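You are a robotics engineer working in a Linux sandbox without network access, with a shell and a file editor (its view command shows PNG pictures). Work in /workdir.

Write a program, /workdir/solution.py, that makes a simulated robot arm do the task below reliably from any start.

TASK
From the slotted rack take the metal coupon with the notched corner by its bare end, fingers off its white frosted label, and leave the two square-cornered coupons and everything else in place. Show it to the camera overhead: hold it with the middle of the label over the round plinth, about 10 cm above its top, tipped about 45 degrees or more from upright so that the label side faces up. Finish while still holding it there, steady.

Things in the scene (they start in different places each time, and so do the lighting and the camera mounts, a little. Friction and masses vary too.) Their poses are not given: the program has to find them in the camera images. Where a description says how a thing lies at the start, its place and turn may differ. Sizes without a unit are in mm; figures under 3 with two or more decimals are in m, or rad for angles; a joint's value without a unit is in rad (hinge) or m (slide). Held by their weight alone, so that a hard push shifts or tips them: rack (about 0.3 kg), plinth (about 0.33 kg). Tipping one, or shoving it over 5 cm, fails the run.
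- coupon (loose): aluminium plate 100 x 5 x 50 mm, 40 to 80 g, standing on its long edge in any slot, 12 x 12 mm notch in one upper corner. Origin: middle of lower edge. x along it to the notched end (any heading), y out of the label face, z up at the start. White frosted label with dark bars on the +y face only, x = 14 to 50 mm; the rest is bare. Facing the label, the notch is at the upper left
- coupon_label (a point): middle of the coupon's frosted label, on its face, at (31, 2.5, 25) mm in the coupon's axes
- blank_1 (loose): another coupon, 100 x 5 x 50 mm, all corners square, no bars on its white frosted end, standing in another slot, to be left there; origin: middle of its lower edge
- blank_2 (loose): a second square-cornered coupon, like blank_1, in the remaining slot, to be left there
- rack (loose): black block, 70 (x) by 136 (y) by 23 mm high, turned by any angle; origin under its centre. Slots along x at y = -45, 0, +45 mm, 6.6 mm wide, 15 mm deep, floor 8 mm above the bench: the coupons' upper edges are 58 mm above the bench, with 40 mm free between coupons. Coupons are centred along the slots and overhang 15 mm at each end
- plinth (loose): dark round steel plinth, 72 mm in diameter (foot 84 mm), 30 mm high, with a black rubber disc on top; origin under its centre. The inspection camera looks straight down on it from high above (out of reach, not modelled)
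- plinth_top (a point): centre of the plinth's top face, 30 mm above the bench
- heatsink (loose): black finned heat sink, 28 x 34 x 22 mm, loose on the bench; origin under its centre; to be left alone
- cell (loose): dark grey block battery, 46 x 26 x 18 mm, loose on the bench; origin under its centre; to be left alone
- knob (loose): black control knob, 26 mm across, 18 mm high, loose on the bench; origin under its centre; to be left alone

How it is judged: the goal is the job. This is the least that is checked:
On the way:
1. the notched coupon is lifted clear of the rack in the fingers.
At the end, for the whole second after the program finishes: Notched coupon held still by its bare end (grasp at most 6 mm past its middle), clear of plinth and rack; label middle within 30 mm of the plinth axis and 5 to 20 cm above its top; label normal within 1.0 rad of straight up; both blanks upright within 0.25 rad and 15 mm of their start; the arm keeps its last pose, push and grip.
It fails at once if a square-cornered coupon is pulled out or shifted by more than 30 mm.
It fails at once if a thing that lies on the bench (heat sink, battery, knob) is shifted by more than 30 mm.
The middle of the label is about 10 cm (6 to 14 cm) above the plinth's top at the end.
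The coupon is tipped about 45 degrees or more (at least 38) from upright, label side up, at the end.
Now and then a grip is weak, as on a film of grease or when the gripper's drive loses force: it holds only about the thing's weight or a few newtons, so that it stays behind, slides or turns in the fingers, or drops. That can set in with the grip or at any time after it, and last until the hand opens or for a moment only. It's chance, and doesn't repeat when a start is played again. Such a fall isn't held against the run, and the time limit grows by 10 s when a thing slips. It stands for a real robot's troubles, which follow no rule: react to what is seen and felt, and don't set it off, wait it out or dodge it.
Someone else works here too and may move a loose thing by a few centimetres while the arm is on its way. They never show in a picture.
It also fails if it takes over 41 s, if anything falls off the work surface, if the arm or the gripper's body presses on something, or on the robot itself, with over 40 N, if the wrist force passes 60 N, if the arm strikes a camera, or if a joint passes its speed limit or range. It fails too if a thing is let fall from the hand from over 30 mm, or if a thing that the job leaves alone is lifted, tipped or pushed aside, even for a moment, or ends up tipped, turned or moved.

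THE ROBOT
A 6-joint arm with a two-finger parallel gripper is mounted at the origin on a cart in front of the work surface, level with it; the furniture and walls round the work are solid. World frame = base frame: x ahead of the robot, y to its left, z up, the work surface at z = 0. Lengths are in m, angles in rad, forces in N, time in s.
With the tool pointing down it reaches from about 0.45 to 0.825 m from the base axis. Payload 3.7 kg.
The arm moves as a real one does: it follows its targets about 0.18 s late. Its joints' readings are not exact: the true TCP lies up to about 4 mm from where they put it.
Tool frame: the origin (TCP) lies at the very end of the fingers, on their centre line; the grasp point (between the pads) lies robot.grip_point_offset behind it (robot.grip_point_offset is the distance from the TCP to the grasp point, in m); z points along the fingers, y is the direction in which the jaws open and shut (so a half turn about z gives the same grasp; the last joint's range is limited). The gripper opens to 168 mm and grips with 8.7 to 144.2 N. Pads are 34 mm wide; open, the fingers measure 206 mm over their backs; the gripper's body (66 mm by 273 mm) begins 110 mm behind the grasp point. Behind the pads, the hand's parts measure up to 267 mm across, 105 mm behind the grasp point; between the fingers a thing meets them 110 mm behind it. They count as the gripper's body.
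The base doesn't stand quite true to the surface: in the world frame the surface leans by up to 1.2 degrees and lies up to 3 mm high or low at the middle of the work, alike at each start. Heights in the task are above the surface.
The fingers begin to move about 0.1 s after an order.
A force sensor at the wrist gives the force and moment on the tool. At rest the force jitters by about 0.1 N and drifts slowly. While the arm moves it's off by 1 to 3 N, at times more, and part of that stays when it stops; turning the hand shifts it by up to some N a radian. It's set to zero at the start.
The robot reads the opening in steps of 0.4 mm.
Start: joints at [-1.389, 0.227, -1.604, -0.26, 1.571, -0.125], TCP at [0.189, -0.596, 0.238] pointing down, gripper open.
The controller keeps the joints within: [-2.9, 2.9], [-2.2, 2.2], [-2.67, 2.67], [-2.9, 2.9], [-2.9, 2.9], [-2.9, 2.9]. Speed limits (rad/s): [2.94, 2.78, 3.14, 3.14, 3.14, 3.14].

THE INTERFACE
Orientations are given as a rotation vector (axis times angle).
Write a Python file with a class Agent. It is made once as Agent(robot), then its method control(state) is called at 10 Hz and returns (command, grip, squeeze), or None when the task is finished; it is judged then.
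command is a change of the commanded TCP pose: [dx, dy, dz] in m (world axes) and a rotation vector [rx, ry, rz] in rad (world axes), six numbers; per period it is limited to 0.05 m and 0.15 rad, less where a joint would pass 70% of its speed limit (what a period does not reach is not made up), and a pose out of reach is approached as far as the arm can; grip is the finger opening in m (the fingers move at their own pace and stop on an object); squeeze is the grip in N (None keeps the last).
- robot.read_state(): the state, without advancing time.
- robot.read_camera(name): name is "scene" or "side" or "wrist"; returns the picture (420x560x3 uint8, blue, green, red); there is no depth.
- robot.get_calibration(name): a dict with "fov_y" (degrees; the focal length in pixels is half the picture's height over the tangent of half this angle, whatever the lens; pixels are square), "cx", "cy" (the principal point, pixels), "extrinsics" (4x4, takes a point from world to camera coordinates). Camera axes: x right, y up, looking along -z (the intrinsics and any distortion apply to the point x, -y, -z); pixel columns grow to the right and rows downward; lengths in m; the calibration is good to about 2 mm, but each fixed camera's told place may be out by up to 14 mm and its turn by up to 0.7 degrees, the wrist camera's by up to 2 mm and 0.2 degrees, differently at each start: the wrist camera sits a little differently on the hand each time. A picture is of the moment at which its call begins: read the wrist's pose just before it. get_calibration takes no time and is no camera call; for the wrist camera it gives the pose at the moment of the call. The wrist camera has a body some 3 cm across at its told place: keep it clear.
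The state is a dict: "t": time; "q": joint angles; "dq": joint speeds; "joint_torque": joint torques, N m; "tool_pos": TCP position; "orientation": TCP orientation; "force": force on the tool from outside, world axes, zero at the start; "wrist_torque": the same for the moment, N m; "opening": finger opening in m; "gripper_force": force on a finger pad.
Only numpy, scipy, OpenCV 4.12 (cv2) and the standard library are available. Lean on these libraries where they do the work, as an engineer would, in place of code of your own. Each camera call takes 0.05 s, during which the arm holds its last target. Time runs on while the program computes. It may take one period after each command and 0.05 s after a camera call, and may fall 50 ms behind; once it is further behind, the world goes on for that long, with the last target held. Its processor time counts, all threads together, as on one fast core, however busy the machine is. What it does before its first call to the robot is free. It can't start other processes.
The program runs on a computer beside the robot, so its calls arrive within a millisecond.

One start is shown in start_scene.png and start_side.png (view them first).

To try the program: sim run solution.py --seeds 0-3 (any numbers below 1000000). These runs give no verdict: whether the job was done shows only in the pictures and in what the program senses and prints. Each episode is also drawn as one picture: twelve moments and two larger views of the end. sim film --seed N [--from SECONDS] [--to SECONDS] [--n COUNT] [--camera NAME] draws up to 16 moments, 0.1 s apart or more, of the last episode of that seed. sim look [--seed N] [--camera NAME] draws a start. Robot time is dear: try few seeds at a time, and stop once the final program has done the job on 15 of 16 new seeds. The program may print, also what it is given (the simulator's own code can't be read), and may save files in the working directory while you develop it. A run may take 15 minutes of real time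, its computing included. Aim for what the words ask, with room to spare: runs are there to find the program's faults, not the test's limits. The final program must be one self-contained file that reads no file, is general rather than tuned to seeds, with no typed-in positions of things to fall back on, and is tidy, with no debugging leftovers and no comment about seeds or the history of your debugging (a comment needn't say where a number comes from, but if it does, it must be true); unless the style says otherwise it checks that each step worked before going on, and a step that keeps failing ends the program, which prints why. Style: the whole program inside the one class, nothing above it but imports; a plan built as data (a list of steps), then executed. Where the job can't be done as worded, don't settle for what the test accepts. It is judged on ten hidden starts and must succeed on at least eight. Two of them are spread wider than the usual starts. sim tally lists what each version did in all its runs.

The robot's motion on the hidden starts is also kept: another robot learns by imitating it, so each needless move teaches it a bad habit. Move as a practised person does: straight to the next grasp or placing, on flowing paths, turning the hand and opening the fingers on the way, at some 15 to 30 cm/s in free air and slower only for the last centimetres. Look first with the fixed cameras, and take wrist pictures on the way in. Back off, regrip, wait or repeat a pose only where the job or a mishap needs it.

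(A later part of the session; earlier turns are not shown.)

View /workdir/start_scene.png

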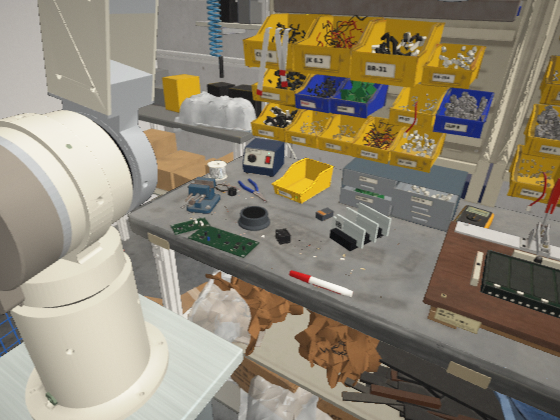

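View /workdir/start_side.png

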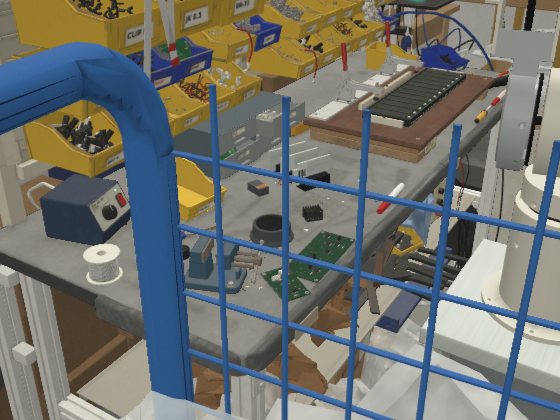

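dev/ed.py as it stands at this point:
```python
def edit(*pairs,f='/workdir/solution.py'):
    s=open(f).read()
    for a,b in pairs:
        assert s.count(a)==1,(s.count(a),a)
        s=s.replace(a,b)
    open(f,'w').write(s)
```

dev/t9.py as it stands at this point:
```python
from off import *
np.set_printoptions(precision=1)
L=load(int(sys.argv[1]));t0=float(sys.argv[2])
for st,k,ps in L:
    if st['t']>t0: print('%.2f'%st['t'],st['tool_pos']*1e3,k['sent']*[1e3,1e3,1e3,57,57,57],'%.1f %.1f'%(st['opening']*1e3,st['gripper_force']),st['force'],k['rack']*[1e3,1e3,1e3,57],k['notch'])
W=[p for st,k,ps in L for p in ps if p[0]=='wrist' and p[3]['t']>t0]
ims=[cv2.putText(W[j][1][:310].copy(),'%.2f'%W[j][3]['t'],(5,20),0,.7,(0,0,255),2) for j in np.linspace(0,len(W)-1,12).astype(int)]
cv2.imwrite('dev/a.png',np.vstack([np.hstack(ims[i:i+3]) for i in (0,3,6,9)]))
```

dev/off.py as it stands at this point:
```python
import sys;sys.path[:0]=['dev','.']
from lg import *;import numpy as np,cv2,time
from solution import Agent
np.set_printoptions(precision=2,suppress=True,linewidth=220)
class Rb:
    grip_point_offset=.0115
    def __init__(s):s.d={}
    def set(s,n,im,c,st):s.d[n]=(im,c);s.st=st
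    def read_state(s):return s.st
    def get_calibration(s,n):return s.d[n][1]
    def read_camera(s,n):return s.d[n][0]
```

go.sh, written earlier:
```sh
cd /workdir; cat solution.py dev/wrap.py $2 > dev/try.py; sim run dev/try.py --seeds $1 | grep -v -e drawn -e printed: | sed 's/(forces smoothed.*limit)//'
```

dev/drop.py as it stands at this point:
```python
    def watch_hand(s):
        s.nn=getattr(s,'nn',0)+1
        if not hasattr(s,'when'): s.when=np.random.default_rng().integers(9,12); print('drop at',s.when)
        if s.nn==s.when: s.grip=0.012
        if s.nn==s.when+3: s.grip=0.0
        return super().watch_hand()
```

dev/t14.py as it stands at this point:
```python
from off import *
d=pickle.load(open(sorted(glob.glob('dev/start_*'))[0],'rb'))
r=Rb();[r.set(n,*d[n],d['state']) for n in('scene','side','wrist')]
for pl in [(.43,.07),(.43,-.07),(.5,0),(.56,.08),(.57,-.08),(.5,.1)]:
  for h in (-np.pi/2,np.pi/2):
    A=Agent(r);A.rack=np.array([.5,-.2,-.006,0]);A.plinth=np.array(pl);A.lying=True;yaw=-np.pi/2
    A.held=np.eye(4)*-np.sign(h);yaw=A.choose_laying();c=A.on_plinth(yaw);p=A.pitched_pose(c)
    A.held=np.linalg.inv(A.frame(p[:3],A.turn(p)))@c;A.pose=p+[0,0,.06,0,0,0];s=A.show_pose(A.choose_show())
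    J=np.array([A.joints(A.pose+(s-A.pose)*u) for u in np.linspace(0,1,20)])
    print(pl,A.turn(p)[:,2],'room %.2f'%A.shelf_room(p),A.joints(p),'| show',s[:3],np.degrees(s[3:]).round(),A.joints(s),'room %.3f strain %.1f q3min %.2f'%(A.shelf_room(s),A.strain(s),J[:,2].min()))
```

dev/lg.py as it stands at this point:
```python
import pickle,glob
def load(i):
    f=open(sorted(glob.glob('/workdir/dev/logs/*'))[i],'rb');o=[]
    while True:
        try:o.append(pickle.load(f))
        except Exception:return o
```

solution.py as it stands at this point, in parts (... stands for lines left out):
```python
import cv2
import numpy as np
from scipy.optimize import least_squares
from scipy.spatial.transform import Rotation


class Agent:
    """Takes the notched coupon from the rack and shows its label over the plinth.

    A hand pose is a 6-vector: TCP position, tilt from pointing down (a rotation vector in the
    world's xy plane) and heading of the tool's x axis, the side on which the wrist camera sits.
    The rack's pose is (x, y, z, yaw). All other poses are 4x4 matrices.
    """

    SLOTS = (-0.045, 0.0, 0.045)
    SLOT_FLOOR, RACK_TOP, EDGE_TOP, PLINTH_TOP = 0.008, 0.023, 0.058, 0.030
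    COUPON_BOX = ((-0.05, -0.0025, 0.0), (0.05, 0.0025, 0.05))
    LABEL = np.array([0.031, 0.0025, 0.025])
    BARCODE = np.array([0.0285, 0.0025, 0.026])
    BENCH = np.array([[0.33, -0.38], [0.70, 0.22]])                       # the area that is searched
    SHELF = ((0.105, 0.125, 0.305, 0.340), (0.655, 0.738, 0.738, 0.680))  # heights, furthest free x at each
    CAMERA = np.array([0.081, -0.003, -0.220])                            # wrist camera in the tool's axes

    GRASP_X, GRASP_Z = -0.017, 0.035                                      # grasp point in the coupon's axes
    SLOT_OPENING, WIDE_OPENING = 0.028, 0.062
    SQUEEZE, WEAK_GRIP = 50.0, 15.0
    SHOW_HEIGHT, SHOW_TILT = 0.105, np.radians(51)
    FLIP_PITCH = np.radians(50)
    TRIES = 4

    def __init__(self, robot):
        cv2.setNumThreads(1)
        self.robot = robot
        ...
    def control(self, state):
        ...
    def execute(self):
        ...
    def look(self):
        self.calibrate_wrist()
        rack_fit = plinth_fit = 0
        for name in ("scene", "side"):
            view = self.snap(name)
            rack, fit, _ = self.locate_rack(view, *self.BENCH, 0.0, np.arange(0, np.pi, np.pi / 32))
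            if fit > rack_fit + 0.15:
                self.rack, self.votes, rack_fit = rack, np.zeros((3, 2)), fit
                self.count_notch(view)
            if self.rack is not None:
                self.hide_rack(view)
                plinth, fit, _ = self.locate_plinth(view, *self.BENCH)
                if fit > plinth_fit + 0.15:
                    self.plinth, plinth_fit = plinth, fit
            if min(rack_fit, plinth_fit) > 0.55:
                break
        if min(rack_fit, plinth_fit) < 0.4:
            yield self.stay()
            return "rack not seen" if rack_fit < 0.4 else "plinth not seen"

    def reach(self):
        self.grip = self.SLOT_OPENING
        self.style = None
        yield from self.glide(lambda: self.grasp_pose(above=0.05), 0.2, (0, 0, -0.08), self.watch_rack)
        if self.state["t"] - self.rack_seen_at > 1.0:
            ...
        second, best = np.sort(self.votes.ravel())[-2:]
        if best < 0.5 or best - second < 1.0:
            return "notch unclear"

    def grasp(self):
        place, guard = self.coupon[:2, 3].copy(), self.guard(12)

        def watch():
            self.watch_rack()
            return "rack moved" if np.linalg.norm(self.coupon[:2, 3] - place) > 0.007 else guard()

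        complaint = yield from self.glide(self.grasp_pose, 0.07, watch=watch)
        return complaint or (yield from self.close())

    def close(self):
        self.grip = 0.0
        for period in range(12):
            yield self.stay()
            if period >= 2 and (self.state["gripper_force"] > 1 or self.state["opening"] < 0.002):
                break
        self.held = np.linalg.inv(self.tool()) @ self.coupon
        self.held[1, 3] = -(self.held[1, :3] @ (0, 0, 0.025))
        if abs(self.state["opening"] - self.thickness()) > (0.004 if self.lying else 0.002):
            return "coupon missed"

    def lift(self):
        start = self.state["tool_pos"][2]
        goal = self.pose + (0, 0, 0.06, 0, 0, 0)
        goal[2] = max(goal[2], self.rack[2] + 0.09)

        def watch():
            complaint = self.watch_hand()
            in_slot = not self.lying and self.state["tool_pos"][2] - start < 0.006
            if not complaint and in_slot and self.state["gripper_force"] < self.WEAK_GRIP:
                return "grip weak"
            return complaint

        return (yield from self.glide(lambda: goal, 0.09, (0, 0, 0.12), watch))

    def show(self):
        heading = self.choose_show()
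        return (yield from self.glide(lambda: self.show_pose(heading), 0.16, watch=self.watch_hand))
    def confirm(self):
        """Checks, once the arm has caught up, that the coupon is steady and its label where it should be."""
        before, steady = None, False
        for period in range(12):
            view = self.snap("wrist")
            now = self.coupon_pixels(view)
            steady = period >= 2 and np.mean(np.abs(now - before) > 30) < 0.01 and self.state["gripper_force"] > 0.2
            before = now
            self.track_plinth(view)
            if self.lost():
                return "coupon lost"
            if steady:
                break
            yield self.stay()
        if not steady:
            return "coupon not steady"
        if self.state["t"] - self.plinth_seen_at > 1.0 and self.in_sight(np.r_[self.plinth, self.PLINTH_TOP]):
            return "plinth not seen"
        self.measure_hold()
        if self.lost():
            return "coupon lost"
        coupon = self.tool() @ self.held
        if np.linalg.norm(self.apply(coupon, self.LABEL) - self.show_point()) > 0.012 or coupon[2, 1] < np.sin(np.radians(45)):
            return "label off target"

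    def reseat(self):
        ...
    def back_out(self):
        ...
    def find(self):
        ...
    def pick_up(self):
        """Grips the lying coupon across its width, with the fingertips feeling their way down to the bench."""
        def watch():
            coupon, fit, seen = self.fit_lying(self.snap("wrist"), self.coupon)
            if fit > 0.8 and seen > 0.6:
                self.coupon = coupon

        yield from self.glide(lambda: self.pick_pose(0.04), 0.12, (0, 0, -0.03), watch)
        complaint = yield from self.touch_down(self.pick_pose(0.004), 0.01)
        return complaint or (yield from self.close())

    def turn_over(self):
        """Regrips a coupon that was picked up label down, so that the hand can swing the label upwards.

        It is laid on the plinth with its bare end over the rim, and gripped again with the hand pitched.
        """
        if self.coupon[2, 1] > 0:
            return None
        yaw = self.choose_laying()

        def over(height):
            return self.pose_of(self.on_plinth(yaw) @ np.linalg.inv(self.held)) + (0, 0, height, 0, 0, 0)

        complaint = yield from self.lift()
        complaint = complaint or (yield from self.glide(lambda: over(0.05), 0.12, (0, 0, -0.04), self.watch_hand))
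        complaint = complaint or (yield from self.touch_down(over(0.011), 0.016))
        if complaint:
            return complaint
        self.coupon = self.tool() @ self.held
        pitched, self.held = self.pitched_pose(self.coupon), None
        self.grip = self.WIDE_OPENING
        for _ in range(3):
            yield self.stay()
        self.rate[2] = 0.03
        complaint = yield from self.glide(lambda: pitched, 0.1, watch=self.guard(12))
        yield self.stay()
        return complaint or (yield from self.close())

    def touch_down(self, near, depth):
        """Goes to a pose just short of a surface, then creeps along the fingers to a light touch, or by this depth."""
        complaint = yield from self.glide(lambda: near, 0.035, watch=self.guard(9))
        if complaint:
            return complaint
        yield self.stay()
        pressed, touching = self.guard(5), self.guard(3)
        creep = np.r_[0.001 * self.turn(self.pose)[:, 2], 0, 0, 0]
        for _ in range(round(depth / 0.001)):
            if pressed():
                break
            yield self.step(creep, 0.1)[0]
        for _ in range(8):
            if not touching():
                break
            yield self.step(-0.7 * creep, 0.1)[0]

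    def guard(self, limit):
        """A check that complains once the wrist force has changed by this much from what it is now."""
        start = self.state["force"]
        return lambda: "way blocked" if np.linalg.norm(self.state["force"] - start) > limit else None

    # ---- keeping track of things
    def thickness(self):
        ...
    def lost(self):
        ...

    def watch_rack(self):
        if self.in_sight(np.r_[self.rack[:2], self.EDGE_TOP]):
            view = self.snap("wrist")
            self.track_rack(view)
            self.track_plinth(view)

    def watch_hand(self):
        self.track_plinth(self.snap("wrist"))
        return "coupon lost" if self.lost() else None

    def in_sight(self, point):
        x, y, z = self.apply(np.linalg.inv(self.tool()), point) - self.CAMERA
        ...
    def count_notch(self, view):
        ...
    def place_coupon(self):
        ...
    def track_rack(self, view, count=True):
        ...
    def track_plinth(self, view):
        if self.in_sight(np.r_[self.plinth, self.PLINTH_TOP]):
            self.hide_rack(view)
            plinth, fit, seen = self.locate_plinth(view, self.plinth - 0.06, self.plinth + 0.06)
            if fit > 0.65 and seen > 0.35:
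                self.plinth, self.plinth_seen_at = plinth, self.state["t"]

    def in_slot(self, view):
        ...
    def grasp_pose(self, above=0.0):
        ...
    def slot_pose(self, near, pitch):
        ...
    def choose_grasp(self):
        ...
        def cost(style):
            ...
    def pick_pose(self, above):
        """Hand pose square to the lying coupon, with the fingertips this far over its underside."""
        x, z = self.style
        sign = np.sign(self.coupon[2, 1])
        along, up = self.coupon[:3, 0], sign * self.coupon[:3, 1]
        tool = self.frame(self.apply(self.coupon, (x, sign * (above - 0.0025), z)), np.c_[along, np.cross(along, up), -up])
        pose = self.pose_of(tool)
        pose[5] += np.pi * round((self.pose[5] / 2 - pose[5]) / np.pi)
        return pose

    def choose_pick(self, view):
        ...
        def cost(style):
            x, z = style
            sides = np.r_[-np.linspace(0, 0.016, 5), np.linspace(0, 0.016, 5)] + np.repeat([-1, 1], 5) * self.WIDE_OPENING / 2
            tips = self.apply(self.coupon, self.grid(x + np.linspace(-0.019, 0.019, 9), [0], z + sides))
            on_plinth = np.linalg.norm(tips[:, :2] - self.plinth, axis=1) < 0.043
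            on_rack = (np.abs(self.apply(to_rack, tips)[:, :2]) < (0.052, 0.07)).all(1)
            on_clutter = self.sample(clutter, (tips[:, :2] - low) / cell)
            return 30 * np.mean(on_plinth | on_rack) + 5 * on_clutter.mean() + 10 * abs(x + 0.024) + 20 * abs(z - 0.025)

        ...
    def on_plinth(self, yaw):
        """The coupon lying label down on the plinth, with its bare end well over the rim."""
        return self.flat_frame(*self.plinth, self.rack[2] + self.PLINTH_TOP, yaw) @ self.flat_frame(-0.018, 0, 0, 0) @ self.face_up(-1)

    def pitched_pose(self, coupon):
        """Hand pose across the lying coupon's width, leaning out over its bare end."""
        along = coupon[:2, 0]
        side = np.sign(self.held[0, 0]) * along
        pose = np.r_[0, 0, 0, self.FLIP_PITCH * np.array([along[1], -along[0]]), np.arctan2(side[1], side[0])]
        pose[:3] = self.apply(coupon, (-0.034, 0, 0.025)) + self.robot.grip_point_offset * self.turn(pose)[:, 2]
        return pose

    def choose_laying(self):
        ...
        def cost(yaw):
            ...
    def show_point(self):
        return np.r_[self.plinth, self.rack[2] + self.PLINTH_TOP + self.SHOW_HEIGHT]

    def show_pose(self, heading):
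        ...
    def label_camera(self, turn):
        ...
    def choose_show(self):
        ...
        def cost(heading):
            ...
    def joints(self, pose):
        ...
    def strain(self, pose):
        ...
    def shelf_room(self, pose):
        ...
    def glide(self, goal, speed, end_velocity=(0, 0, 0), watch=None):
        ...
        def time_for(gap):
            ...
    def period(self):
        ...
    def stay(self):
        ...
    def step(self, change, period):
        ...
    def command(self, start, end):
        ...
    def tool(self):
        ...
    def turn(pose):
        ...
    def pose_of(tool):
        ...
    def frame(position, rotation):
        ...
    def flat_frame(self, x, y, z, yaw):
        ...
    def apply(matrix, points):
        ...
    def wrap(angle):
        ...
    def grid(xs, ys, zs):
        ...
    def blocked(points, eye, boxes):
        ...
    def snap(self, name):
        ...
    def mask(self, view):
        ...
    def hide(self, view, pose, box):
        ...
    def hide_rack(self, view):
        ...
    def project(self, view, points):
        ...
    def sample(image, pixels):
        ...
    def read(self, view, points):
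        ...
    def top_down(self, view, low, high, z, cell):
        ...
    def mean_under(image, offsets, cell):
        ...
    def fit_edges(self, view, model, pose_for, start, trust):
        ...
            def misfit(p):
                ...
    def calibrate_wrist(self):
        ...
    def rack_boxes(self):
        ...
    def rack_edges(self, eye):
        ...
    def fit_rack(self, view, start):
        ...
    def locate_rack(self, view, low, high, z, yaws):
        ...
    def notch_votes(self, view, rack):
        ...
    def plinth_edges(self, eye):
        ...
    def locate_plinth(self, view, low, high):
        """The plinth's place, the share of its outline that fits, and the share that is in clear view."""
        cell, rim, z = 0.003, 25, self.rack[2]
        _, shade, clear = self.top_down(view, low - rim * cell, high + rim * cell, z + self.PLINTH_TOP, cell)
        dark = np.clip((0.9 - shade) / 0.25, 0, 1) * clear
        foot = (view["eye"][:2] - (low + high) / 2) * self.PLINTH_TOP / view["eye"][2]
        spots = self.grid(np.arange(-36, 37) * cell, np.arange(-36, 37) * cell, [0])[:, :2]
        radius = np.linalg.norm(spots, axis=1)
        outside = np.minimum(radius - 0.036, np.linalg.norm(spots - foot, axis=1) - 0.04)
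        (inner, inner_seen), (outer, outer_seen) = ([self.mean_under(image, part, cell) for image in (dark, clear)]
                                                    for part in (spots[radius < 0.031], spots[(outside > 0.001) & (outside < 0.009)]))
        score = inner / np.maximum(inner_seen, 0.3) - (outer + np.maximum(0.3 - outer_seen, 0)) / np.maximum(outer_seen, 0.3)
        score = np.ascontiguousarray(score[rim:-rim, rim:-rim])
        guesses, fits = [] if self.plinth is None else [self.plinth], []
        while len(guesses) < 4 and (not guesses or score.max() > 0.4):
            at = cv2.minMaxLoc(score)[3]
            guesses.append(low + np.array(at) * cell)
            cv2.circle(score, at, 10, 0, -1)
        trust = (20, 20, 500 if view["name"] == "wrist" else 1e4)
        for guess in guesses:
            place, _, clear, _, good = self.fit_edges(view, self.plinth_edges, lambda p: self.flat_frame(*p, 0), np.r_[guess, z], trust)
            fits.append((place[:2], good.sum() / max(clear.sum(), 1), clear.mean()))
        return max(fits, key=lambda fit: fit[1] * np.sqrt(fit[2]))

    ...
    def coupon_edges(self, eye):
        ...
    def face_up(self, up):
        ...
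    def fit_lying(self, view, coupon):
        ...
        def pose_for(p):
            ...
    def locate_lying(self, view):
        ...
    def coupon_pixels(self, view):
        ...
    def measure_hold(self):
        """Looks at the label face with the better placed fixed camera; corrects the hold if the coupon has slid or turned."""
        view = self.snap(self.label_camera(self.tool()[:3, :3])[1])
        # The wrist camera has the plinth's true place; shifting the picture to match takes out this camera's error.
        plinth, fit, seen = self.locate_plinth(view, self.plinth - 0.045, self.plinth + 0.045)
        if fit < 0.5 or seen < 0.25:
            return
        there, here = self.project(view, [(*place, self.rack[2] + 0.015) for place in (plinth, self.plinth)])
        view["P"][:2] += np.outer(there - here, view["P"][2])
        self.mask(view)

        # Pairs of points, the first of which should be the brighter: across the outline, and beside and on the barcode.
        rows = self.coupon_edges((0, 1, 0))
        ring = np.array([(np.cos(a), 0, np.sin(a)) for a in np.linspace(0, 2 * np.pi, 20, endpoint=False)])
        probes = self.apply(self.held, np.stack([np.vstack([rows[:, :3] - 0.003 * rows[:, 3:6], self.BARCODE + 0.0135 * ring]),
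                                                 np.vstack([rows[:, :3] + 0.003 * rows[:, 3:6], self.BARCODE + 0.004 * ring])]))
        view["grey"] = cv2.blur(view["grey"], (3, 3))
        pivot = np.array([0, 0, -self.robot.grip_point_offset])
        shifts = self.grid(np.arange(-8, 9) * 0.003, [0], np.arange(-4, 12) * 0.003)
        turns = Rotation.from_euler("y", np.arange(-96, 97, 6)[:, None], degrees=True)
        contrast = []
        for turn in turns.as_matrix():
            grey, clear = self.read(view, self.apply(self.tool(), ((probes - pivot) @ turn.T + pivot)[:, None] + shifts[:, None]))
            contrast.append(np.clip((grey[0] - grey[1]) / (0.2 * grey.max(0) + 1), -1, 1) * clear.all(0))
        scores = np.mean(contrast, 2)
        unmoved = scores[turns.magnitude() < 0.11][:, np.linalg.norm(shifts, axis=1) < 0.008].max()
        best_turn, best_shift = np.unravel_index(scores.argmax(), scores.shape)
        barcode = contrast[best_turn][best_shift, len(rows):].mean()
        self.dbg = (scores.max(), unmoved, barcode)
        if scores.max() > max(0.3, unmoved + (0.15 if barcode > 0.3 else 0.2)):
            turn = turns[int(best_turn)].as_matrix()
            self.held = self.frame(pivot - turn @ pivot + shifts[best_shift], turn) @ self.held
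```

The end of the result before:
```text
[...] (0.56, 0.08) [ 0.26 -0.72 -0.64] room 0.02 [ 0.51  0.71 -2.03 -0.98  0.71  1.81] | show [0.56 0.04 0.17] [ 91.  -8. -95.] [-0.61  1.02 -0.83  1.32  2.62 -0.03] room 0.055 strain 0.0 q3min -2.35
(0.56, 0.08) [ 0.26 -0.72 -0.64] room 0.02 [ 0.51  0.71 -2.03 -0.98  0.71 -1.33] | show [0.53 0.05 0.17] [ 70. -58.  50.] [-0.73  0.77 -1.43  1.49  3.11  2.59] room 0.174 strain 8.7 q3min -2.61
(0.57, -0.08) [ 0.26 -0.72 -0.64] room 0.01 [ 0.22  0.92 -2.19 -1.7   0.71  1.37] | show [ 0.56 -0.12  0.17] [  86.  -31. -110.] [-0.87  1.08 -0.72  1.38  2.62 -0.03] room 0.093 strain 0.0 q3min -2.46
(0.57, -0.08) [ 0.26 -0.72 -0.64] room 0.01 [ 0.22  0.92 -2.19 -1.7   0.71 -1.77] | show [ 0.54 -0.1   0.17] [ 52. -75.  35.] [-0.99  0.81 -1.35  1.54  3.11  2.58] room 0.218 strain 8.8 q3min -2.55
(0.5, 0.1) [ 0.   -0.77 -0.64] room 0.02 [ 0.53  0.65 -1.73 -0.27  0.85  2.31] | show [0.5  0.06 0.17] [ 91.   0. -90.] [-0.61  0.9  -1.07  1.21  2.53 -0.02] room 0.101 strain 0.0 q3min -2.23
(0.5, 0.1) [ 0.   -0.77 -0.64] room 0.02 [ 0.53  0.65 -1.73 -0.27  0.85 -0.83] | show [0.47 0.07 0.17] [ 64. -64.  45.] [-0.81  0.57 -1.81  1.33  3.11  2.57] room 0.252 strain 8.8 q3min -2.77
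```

```bash
cd /workdir; python3 - <<'E'
import sys;sys.path.insert(0,'dev')
from ed import edit
edit(('''        pose[5] += np.pi * round((self.pose[5] / 2 - pose[5]) / np.pi)
''','''        if sign > 0:
            pose[5] = self.wrap(2 * pose[5]) / 2
        else:  # Turning it over needs the wrist camera over the label end, as far as the last joint allows.
            base = self.joints(pose)[0]
            pose[5] = base + np.clip(self.wrap(pose[5] - base), -2.8, 2.8)
'''),
('''        side = np.sign(self.held[0, 0]) * along
        pose = np.r_[0, 0, 0, self.FLIP_PITCH * np.array([along[1], -along[0]]), np.arctan2(side[1], side[0])]
''','''        pose = np.r_[0, 0, 0, self.FLIP_PITCH * np.array([along[1], -along[0]]), np.arctan2(along[1], along[0])]
'''))
E
sed -i 's/integers(9,12)/integers(9,10)/' dev/drop.py; sh dev/go.sh 25,27 dev/drop.py;  sed 's/s.grip=0.012/s.grip=0.007/; s/s.when+3/s.when+5/; s/integers(9,10)/integers(11,12)/' dev/drop.py > dev/drop2.py; sh dev/go.sh 25,23 dev/drop2.py
```

```text
seed 25: stopped at 10.62 s: the force at the wrist passed 60 N (10.62 s, 0.17 s of it while the program computed)
  peaks : {'wrist_N': 60.73, 'joint_speed': 0.32}
    drop at 9
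    3.9 s, lift: grip weak
    6.3 s, show: coupon lost
    7.6 s, find: coupon has dropped
seed 27: stopped at 10.12 s: the force at the wrist passed 60 N (10.12 s, 0.18 s of it while the program computed)
  peaks : {'wrist_N': 62.63, 'joint_speed': 0.4}; upsets: ['plinth was moved 32 mm at 2.3 s']
    drop at 9
    6.1 s, show: coupon lost
    7.3 s, find: coupon has dropped
2 run
seed 25: ran (7.87 s, 0.12 s of it while the program computed)
  peaks : {'wrist_N': 4.48, 'joint_speed': 0.32}
    drop at 11
    confirm t=5.9 label off [  1.8481  18.0288 -12.8922] tip 51 votes [-11.5  12.6] F 0 room 0.163 lean 0.00 [0.71 0.09 1.  ]
    5.9 s, confirm: label off target
    confirm t=6.5 label off [0.2639 0.1715 0.8904] tip 51 votes [-11.5  12.6] F 0 room 0.164 lean 0.00 [0.71 0.71 1.  ]
    The label is shown over the plinth.
seed 23: ran (8.26 s, 0.11 s of it while the program computed)
  peaks : {'wrist_N': 3.64, 'joint_speed': 0.42}; upsets: ['plinth was moved 27 mm at 2.4 s']
    drop at 11
    confirm t=6.3 label off [  1.6522 -18.0301 -12.923 ] tip 51 votes [-5.4 11. ] F 0 room 0.076 lean 0.00 [0.57 0.32 0.91]
    6.3 s, confirm: label off target
    confirm t=6.9 label off [ 0.376  -0.6292  1.0363] tip 51 votes [-5.4 11. ] F 1 room 0.079 lean 0.00 [0.59 0.49 1.  ]
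    The label is shown over the plinth.
2 run
```

```bash
cd /workdir; python3 dev/t9.py -4 7.2 | cut -c1-150; cp dev/a.png dev/b.png; python3 dev/t9.py -3 7.2 | cut -c1-150
```

View /workdir/dev/a.png

View /workdir/dev/b.png

```text
7.23 [438.6 -39.9 158.7] [440.  -46.5 160.    0.    0.    0. ] 62.1 0.0 [-0.7  1.3  0.8] [ 542.  -160.7   -7.8  105.1] (np.int64(1), np.int64(-1))
7.33 [439.8 -42.8 160.7] [444.5 -48.4 150.9   0.6  -0.3  -2.5] 62.1 0.0 [0.1 2.6 0.6] [ 542.  -160.7   -7.8  105.1] (np.int64(1), np.int64(-1))
7.63 [440.4 -47.3 161.1] [452.5 -51.8 134.9   1.8  -0.9  -6.9] 62.1 0.0 [-0.7  2.6 -1.4] [ 542.  -160.7   -7.8  105.1] (np.int64(1), np.int64(-1))
7.78 [445.1 -49.1 155.4] [462.7 -56.1 114.    3.2  -1.7 -12.5] 62.1 0.0 [-1.8  0.7  1.4] [ 542.  -160.7   -7.8  105.1] (np.int64(1), np.int64(-1))
7.93 [451.4 -52.  140.6] [473.6 -60.7  91.1   4.7  -2.5 -18.5] 62.1 0.0 [-1.   2.   0.4] [ 542.  -160.7   -7.8  105.1] (np.int64(1), np.int64(-1))
8.08 [460.7 -56.1 121.1] [483.8 -65.3  69.3   6.4  -3.3 -24.2] 62.1 0.0 [-1.6  2.5 -1. ] [ 542.  -160.7   -7.8  105.1] (np.int64(1), np.int64(-1))
8.23 [470.9 -60.6  98.6] [492.  -68.9  51.2   7.8  -3.5 -28.6] 62.1 0.0 [-0.6  2.5 -0.4] [ 542.  -160.7   -7.8  105.1] (np.int64(1), np.int64(-1))
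8.38 [479.7 -64.8  75.5] [497.1 -70.3  37.8   7.3  -3.  -31. ] 62.1 0.0 [-0.5  1.4 -1.4] [ 542.  -160.7   -7.8  105.1] (np.int64(1), np.int64(-1))
8.53 [487.3 -68.8  55.7] [497.1 -70.1  34.4   7.3  -3.  -31. ] 62.1 0.0 [-0.3 -0.2 -1.2] [ 542.  -160.7   -7.8  105.1] (np.int64(1), np.int64(-1))
8.63 [491.9 -70.9  45.4] [497.3 -69.8  30.4   7.3  -3.  -31. ] 62.1 0.0 [ 2.6 -0.4  0.1] [ 542.  -160.7   -7.8  105.1] (np.int64(1), np.int64(-1))
8.73 [493.7 -70.9  36.8] [497.5 -69.3  26.    7.3  -3.  -31. ] 62.1 0.0 [-0.2  0.5 -1.5] [ 542.  -160.7   -7.8  105.1] (np.int64(1), np.int64(-1))
8.83 [495.4 -70.6  32.8] [497.7 -68.7  21.3   7.3  -3.  -31. ] 62.1 0.0 [ 0.5  0.6 -0.6] [ 542.  -160.7   -7.8  105.1] (np.int64(1), np.int64(-1))
8.93 [497.4 -70.4  30.4] [498.  -68.   16.8   7.3  -3.  -31. ] 62.1 0.0 [-0.4  0.7  0.2] [ 542.  -160.7   -7.8  105.1] (np.int64(1), np.int64(-1))
9.03 [498.6 -70.   26.6] [498.3 -67.4  12.4   7.3  -3.  -31. ] 62.1 0.0 [0.1 1.5 0.4] [ 542.  -160.7   -7.8  105.1] (np.int64(1), np.int64(-1))
9.13 [499.  -69.3  21.9] [498.5 -66.8   8.6   7.3  -3.  -31. ] 62.1 0.0 [-0.8  1.3 -0.1] [ 542.  -160.7   -7.8  105.1] (np.int64(1), np.int64(-1))
9.23 [498.8 -68.4  16.8] [498.7 -66.2   5.5   7.3  -3.  -31. ] 62.1 0.0 [-0.   1.2 -0.2] [ 542.  -160.7   -7.8  105.1] (np.int64(1), np.int64(-1))
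9.33 [498.6 -67.7  12.3] [498.9 -65.8   3.3   7.3  -3.  -31. ] 62.1 0.0 [ 0.3  1.  -0.4] [ 542.  -160.7   -7.8  105.1] (np.int64(1), np.int64(-1))
9.43 [498.7 -67.    8.6] [499.  -65.6   2.2   7.3  -3.  -31. ] 62.1 0.0 [0.3 1.  0.4] [ 542.  -160.7   -7.8  105.1] (np.int64(1), np.int64(-1))
9.53 [498.8 -66.6   5.8] [499.  -65.6   2.2   7.3  -3.  -31. ] 62.1 0.0 [-0.1  0.5  0.1] [ 542.  -160.7   -7.8  105.1] (np.int64(1), np.int64(-1))
9.63 [498.9 -66.3   4.1] [499.  -65.5   1.2   7.3  -3.  -31. ] 62.1 0.0 [-0.2  0.7 -0.2] [ 542.  -160.7   -7.8  105.1] (np.int64(1), np.int64(-1))
9.73 [499.  -66.2   3.4] [499.1 -65.4   0.2   7.3  -3.  -31. ] 62.1 0.0 [0.1 0.9 0.7] [ 542.  -160.7   -7.8  105.1] (np.int64(1), np.int64(-1))
9.83 [499.4 -66.2   3.1] [499.1 -65.3  -0.8   7.3  -3.  -31. ] 62.1 0.0 [-0.4  1.   0.5] [ 542.  -160.7   -7.8  105.1] (np.int64(1), np.int64(-1))
9.93 [499.4 -66.1   2.2] [499.2 -65.1  -1.8   7.3  -3.  -31. ] 62.1 0.0 [-0.5  0.7  0.4] [ 542.  -160.7   -7.8  105.1] (np.int64(1), np.int64(-1))
10.03 [499.5 -66.1   1.2] [499.1 -65.2  -1.1   7.3  -3.  -31. ] 62.1 13.8 [-14.5   6.6  27.8] [ 542.  -160.7   -7.8  105.1] (np.int64(1), np.int64(-1)
7.22 [494.  -96.8 151.3] [ 486.2 -123.9  158.3    2.3   -1.4   -1.5] 62.1 0.0 [ 1.9 -0.5  1.5] [ 531.7 -279.8   -8.9  132.3] (np.int64(0), np.int64(-1
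7.33 [ 491.  -107.9  155.3] [ 484.9 -129.3  159.7    0.4   -0.2   -0.2] 62.1 0.0 [1.1 0.8 1.3] [ 531.7 -279.8   -8.9  132.3] (np.int64(0), np.int64(-1
7.42 [ 488.8 -117.5  159. ] [ 484.7 -130.4  160.     0.     0.     0. ] 62.1 0.0 [-1.  -0.2  0.7] [ 531.7 -279.8   -8.9  132.3] (np.int64(0), np.int64
7.53 [ 487.2 -124.4  161.3] [ 484.7 -130.4  160.     0.     0.     0. ] 62.1 0.0 [-0.1  0.7  0.6] [ 531.7 -279.8   -8.9  132.3] (np.int64(0), np.int64
7.62 [ 486.3 -128.1  162.2] [ 485.5 -132.5  149.5    0.     0.     0.5] 62.1 0.0 [ 0.3  0.3 -0.3] [ 531.7 -279.8   -8.9  132.3] (np.int64(0), np.int64
7.92 [ 484.8 -131.5  160.9] [ 487.  -136.3  131.     0.1    0.1    1.3] 62.1 0.0 [-1.   0.2  0.8] [ 531.7 -279.8   -8.9  132.3] (np.int64(0), np.int64
8.07 [ 486.7 -132.8  154. ] [ 488.9 -141.   107.5    0.2    0.2    2.4] 62.1 0.0 [0.5 0.5 1.6] [ 531.7 -279.8   -8.9  132.3] (np.int64(0), np.int64(-1
8.22 [ 487.5 -135.7  136.9] [ 490.9 -146.    82.4    0.3    0.4    3.5] 62.1 0.0 [-0.5  0.   1.3] [ 531.7 -279.8   -8.9  132.3] (np.int64(0), np.int64
8.38 [ 489.  -140.3  114.9] [ 492.7 -150.6   59.3    0.6    0.6    4.4] 62.1 0.0 [-0.3  0.4 -0.4] [ 531.7 -279.8   -8.9  132.3] (np.int64(0), np.int64
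8.53 [ 490.5 -145.2   90.2] [ 493.4 -154.1   42.     1.2   -0.3    5. ] 62.1 0.0 [-0.7  0.7 -0.8] [ 531.7 -279.8   -8.9  132.3] (np.int64(0), np.int64
8.68 [ 492.  -149.6   66.5] [ 493.5 -155.2   34.1    1.2   -0.9    5.2] 62.1 0.0 [-0.   1.1  0. ] [ 531.7 -279.8   -8.9  132.3] (np.int64(0), np.int64
8.82 [ 492.3 -153.2   47. ] [ 493.5 -155.1   30.7    1.2   -0.9    5.2] 62.1 0.0 [-0.5 -0.2 -1.3] [ 531.7 -279.8   -8.9  132.3] (np.int64(0), np.int64
8.93 [ 492.4 -154.9   38.8] [ 493.5 -155.1   26.6    1.2   -0.9    5.2] 62.1 0.0 [ 0.6 -0.   0.4] [ 531.7 -279.8   -8.9  132.3] (np.int64(0), np.int64
9.03 [ 492.3 -155.4   33.1] [ 493.6 -155.    22.1    1.2   -0.9    5.2] 62.1 0.0 [-0.4  0.4 -0.4] [ 531.7 -279.8   -8.9  132.3] (np.int64(0), np.int64
9.12 [ 493.3 -155.6   29.8] [ 493.7 -154.9   17.5    1.2   -0.9    5.2] 62.1 0.0 [ 0.1 -0.3  0.6] [ 531.7 -279.8   -8.9  132.3] (np.int64(0), np.int64
9.22 [ 494.1 -155.7   26.5] [ 493.7 -154.8   12.8    1.2   -0.9    5.2] 62.1 0.0 [-0.2  0.   0.6] [ 531.7 -279.8   -8.9  132.3] (np.int64(0), np.int64
9.32 [ 494.1 -155.6   22. ] [ 493.8 -154.7    8.5    1.2   -0.9    5.2] 62.1 0.0 [0.4 0.2 0.1] [ 531.7 -279.8   -8.9  132.3] (np.int64(0), np.int64(-1
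9.43 [ 494.  -155.5   17. ] [ 493.9 -154.6    4.6    1.2   -0.9    5.2] 62.1 0.0 [-0.1 -0.6  0.6] [ 531.7 -279.8   -8.9  132.3] (np.int64(0), np.int64
9.53 [ 493.8 -155.4   12.3] [ 494.  -154.5    1.4    1.2   -0.9    5.2] 62.1 0.0 [-0.4  0.2 -0.1] [ 531.7 -279.8   -8.9  132.3] (np.int64(0), np.int64
9.62 [ 493.8 -155.3    8.1] [ 494.  -154.5   -0.8    1.2   -0.9    5.2] 62.1 0.0 [-0.1  0.2  0.3] [ 531.7 -279.8   -8.9  132.3] (np.int64(0), np.int64
9.72 [ 493.8 -155.3    4.5] [ 494.1 -154.4   -1.9    1.2   -0.9    5.2] 62.1 0.0 [-0.3  0.1  0.7] [ 531.7 -279.8   -8.9  132.3] (np.int64(0), np.int64
9.82 [ 493.8 -155.3    1.7] [ 494.1 -154.4   -1.9    1.2   -0.9    5.2] 62.1 0.0 [ 0.1 -0.2 -0.4] [ 531.7 -279.8   -8.9  132.3] (np.int64(0), np.int64
9.93 [ 493.9 -155.1   -0.1] [ 494.1 -154.4   -2.9    1.2   -0.9    5.2] 62.1 0.0 [-0.2 -0.3  0.1] [ 531.7 -279.8   -8.9  132.3] (np.int64(0), np.int64
10.03 [ 494.  -155.1   -0.7] [ 494.1 -154.4   -3.9    1.2   -0.9    5.2] 62.1 0.0 [-0.3  0.4  0.3] [ 531.7 -279.8   -8.9  132.3] (np.int64(0), np.int6
10.12 [ 494.4 -155.1   -1. ] [ 494.1 -154.4   -4.9    1.2   -0.9    5.2] 62.1 0.0 [-0.2  0.3  0.5] [ 531.7 -279.8   -8.9  132.3] (np.int64(0), np.int6
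10.22 [ 494.4 -155.1   -1.9] [ 494.1 -154.4   -5.9    1.2   -0.9    5.2] 62.1 0.0 [-0.3  0.   0.6] [ 531.7 -279.8   -8.9  132.3] (np.int64(0), np.int6
10.32 [ 494.2 -154.9   -3.2] [ 494.1 -154.3   -6.9    1.2   -0.9    5.2] 62.1 0.0 [-0.   0.6  0.3] [ 531.7 -279.8   -8.9  132.3] (np.int64(0), np.int6
10.43 [ 494.1 -154.8   -4.4] [ 494.2 -154.3   -7.9    1.2   -0.9    5.2] 62.1 0.0 [-0.5 -0.3  0.4] [ 531.7 -279.8   -8.9  132.3] (np.int64(0), np.int6
10.53 [ 494.1 -154.8   -5.4] [ 494.2 -154.3   -8.9    1.2   -0.9    5.2] 62.1 0.4 [-0.7 -0.3  0.8] [ 531.7 -279.8   -8.9  132.3] (np.int64(0), np.int6
```

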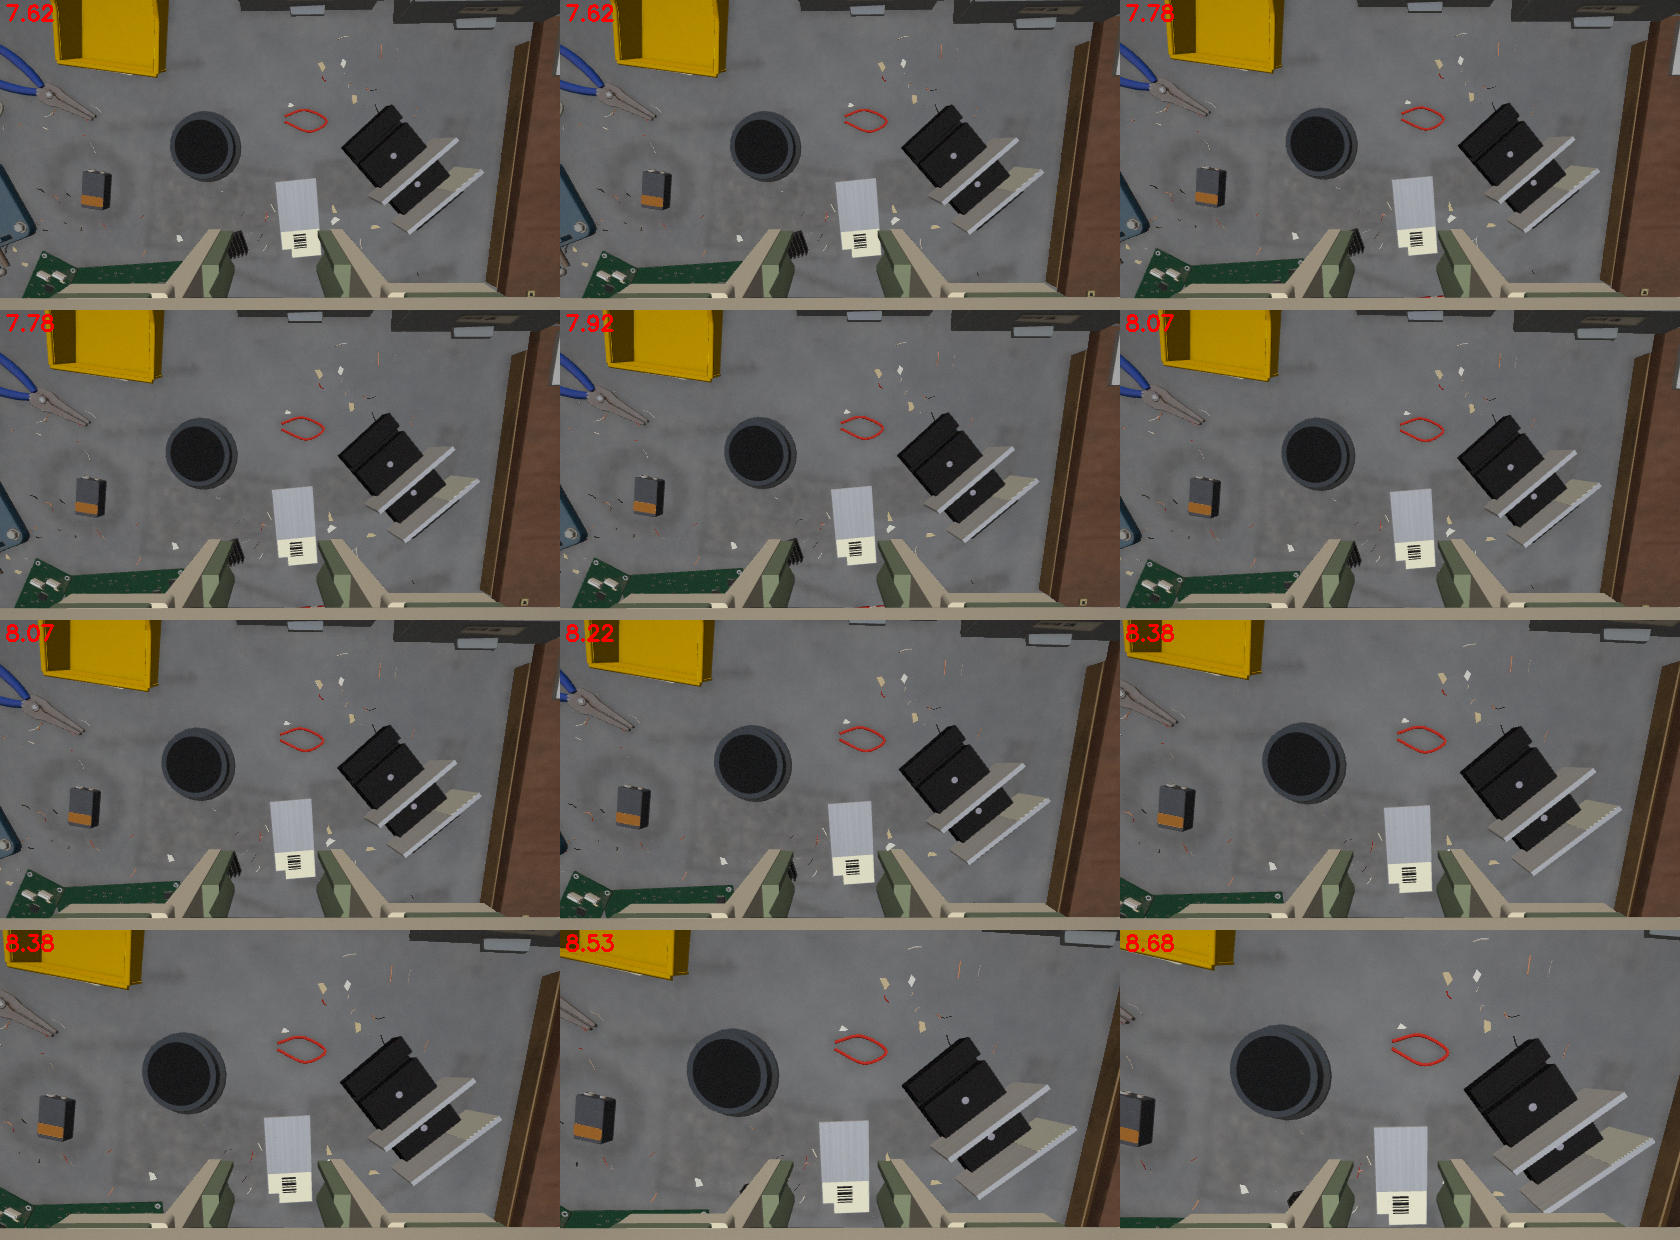

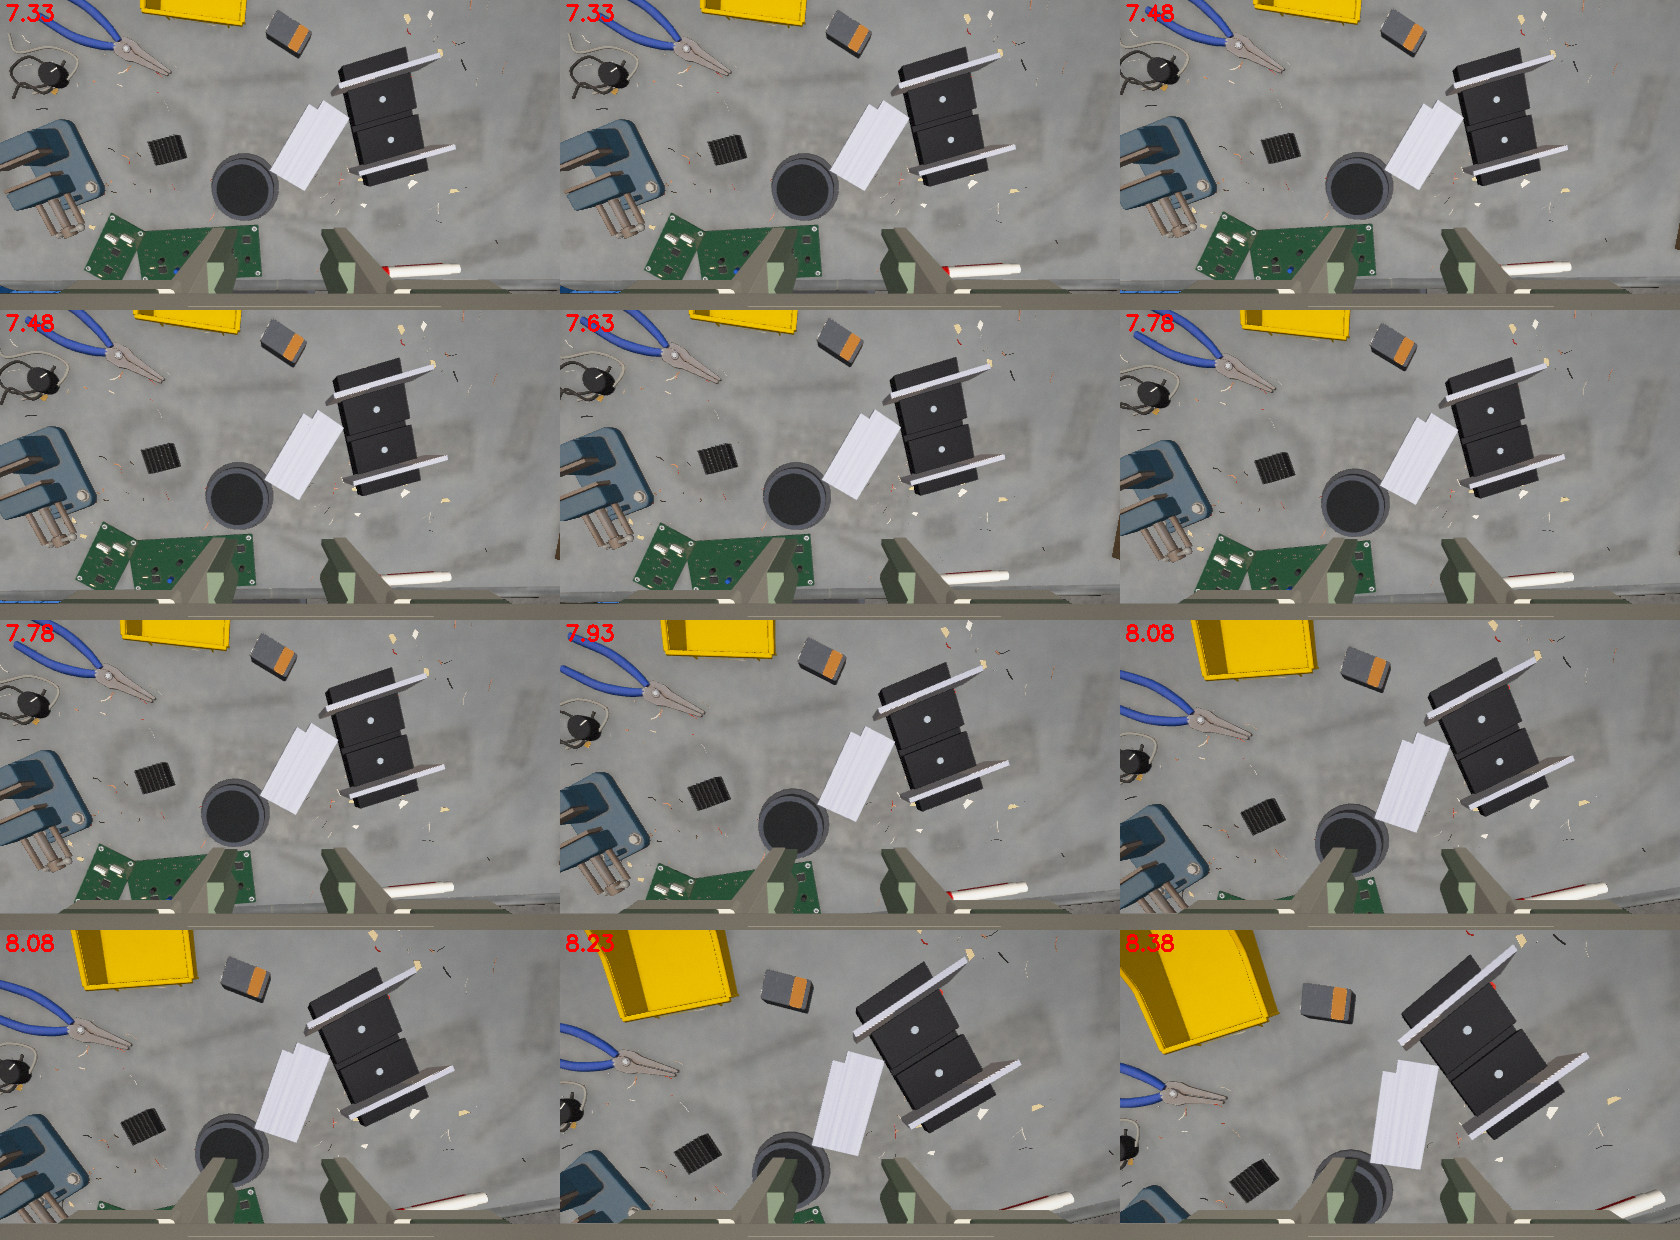

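```bash
cd /workdir; python3 - <<'E'
import sys;sys.path.insert(0,'dev')
from ed import edit
s=open('solution.py').read()
a=s.index('    def touch_down(');b=s.index('    def guard(')
open('solution.py','w').write(s[:a]+s[b:])
edit(('''        complaint = yield from self.touch_down(self.pick_pose(0.004), 0.01)
        return complaint or (yield from self.close())
''','''        complaint = yield from self.glide(lambda: self.pick_pose(0.004), 0.035, watch=self.guard(8))
        if complaint:
            return complaint
        # The bench is so stiff that the last millimetres must be crept.
        touched, down = self.guard(4), self.turn(self.pose)[:, 2]
        for _ in range(35):
            if touched() or self.state["gripper_force"] > 0.2:
                yield self.step(np.r_[-0.0015 * down, 0, 0, 0], 0.1)[0]
                break
            if (self.pick_pose(0.001)[:3] - self.state["tool_pos"]) @ down < 0:
                break
            yield self.step(np.r_[0.0002 * down, 0, 0, 0], 0.1)[0]
        return (yield from self.close())
'''),
('''        def watch():
            coupon, fit, seen = self.fit_lying(self.snap("wrist"), self.coupon)
            if fit > 0.8 and seen > 0.6:
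                self.coupon = coupon

        yield from self.glide(lambda: self.pick_pose(0.04), 0.12, (0, 0, -0.03), watch)
''','''        yield from self.glide(lambda: self.pick_pose(0.04), 0.12, (0, 0, -0.03), self.watch_lying)
'''),
('''    def watch_hand(self):''','''    def watch_lying(self):
        coupon, fit, seen = self.fit_lying(self.snap("wrist"), self.coupon)
        if fit > 0.8 and seen > 0.5:
            self.coupon = coupon

    def watch_hand(self):'''),
('''        complaint = complaint or (yield from self.touch_down(over(0.011), 0.016))
''','''        complaint = complaint or (yield from self.glide(lambda: over(0.005), 0.05, watch=self.guard(8)))
'''),
('''        self.coupon = self.tool() @ self.held
        pitched, self.held = self.pitched_pose(self.coupon), None
        self.grip = self.WIDE_OPENING
        for _ in range(3):
            yield self.stay()
''','''        yield self.stay()
        self.coupon, self.held = self.on_plinth(yaw), None
        self.grip = self.WIDE_OPENING
        for _ in range(3):
            yield self.stay()
        self.watch_lying()
        pitched = self.pitched_pose(self.coupon)
'''),
('self.flat_frame(*self.plinth, self.rack[2] + self.PLINTH_TOP, yaw) @ self.flat_frame(-0.018, 0, 0, 0)','self.flat_frame(*self.plinth, yaw) @ self.flat_frame(-0.018, 0, self.PLINTH_TOP, 0)'),
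('return np.r_[self.plinth, self.rack[2] + self.PLINTH_TOP + self.SHOW_HEIGHT]','return self.plinth + (0, 0, self.PLINTH_TOP + self.SHOW_HEIGHT)'),
('SHOW_HEIGHT, SHOW_TILT = 0.105,','SHOW_HEIGHT, SHOW_TILT = 0.102,'),
('and self.in_sight(np.r_[self.plinth, self.PLINTH_TOP]):\n            return','and self.in_sight(self.plinth):\n            return'),
('''        if self.in_sight(np.r_[self.plinth, self.PLINTH_TOP]):
''','''        if self.in_sight(self.plinth):
'''),
('self.plinth - 0.06, self.plinth + 0.06)','self.plinth[:2] - 0.06, self.plinth[:2] + 0.06)'),
('tips[:, :2] - self.plinth, axis','tips[:, :2] - self.plinth[:2], axis'),
('self.plinth - 0.045, self.plinth + 0.045)','self.plinth[:2] - 0.045, self.plinth[:2] + 0.045)'),
('[(*place, self.rack[2] + 0.015) for place in (plinth, self.plinth)]','[plinth, self.plinth]'),
('cell, rim, z = 0.003, 25, self.rack[2]','cell, rim, z = 0.003, 25, 0.0 if self.plinth is None else self.plinth[2]'),
('[] if self.plinth is None else [self.plinth], []','[] if self.plinth is None else [self.plinth[:2]], []'),
('fits.append((place[:2], good','fits.append((place, good'),
('''    The rack's pose is (x, y, z, yaw). All''','''    The rack's pose is (x, y, z, yaw) and the plinth's (x, y, z). All'''),
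)
E
cat > dev/t15.py <<'E'
from off import *
np.set_printoptions(precision=1)
d0=pickle.load(open(sorted(glob.glob('dev/start_*'))[0],'rb'))
n=len(glob.glob('dev/logs/*'))
for i in list(range(0,11))+[18,19,20,n-4,n-3]:
    L=load(i);P=[p for st,k,ps in L for p in ps]
    r=Rb();r.set('side',*d0['side'],P[0][3]);r.set(*P[0]);r.set(*P[1]);r.st=P[0][3];A=Agent(r);list(A.look());z=[]
    for p in P[2:]:
        if p[0]!='wrist':continue
        r.set(*p);v=A.snap('wrist');A.rack=L[-1][1]['rack'];A.track_plinth(v)
        if A.plinth_seen_at==p[3]['t']: z.append(A.plinth[2]*1e3)
    print(i,A.rack[:3]*1e3,A.plinth[:2]*1e3,np.array(z[::2]))
E
python3 dev/t15.py
```

```text
0 [ 498.9 -173.6   -4.3] [491.  59.] [-0.2 -0.8 -1.8 -2.2 -1.6 -1.7 -4.3 -4.3 -5.6 -6.8]
1 [ 483.9 -285.9   -8.1] [553.9 -45.4] [-0.1 -0.6 -1.  -1.4 -6.7 -3.6 -7.  -9.1 -9.4]
2 [ 560.9 -193.    -7.6] [521.6   3.6] [-0.1 -2.7 -4.  -4.5 -5.  -5.8 -6.2 -6.2 -5.6 -5.4 -5.2 -5.7 -6.4 -6.6 -6.8 -6.  -5.9 -6.3 -7.9 -8.4]
3 [ 522.4 -217.    -5.2] [498.7 100.6] [-0.2 -1.9 -1.6 -2.  -2.4 -2.7]
4 [ 563.1 -213.7   -7.9] [526.9  84.1] [-1.1 -4.4 -5.3 -5.1 -5.1]
5 [ 566.9 -242.1  -10. ] [551.2  -3.2] [-1.1 -5.1 -5.8 -5.6 -5.4 -5.2 -6.2 -8.5 -7.8 -8.1 -9.8]
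6 [ 498.3 -176.8   -5.5] [560.5 -27.6] [-5.  -8.6 -8.1 -8.  -8.1 -7.6 -7.2 -7.2 -7.8 -8.1 -6.5 -7.9 -9.3]
7 [ 584.  -179.1   -6.5] [482.8 -21.1] [-0.3 -4.6 -4.5 -4.4]
8 [ 540.9 -108.8   -6.1] [473.2  62.8] [ 0.1 -1.  -3.8 -4.2 -4.2 -4.  -3.4 -3.6 -4.3 -2.  -2.8 -5.2 -5.9 -6.7]
9 [ 480.6 -132.7   -0. ] [525.3  29.9] [-0.2 -2.1 -4.9 -6.4 -6.7]
10 [ 541.7 -240.7   -7.3] [419.7 -79.7] [-0.2 -4.1 -5.5 -5.9 -6.3 -6.1 -5.5 -4.8 -4.  -3.5 -3.  -4.  -5.  -5.3 -4.8 -4.6 -4.6]
18 [ 531.9 -198.5   -6. ] [567.1  27.8] [ 0.1 -5.5 -5.5 -5.2 -5.2 -4.8]
19 [ 463.6 -294.1   -9.8] [495.6  57. ] [-4.5 -5.3 -5.2 -5.  -5.1]
20 [ 509.8 -195.1   -6.8] [457.7 -36. ] [-1.5 -3.2 -3.7 -4.4 -4.5 -4.2 -3.5 -3.6 -4.5 -4.6 -4.1 -3.9]
34 [ 542.  -160.7   -7.8] [464.5   1.9] [-3.7 -4.7 -5.2 -4.9 -4.1]
35 [ 531.7 -279.8   -8.9] [560.1 -43.7] [-0.3 -5.4 -6.9 -7.3 -7.7 -7.3]
```

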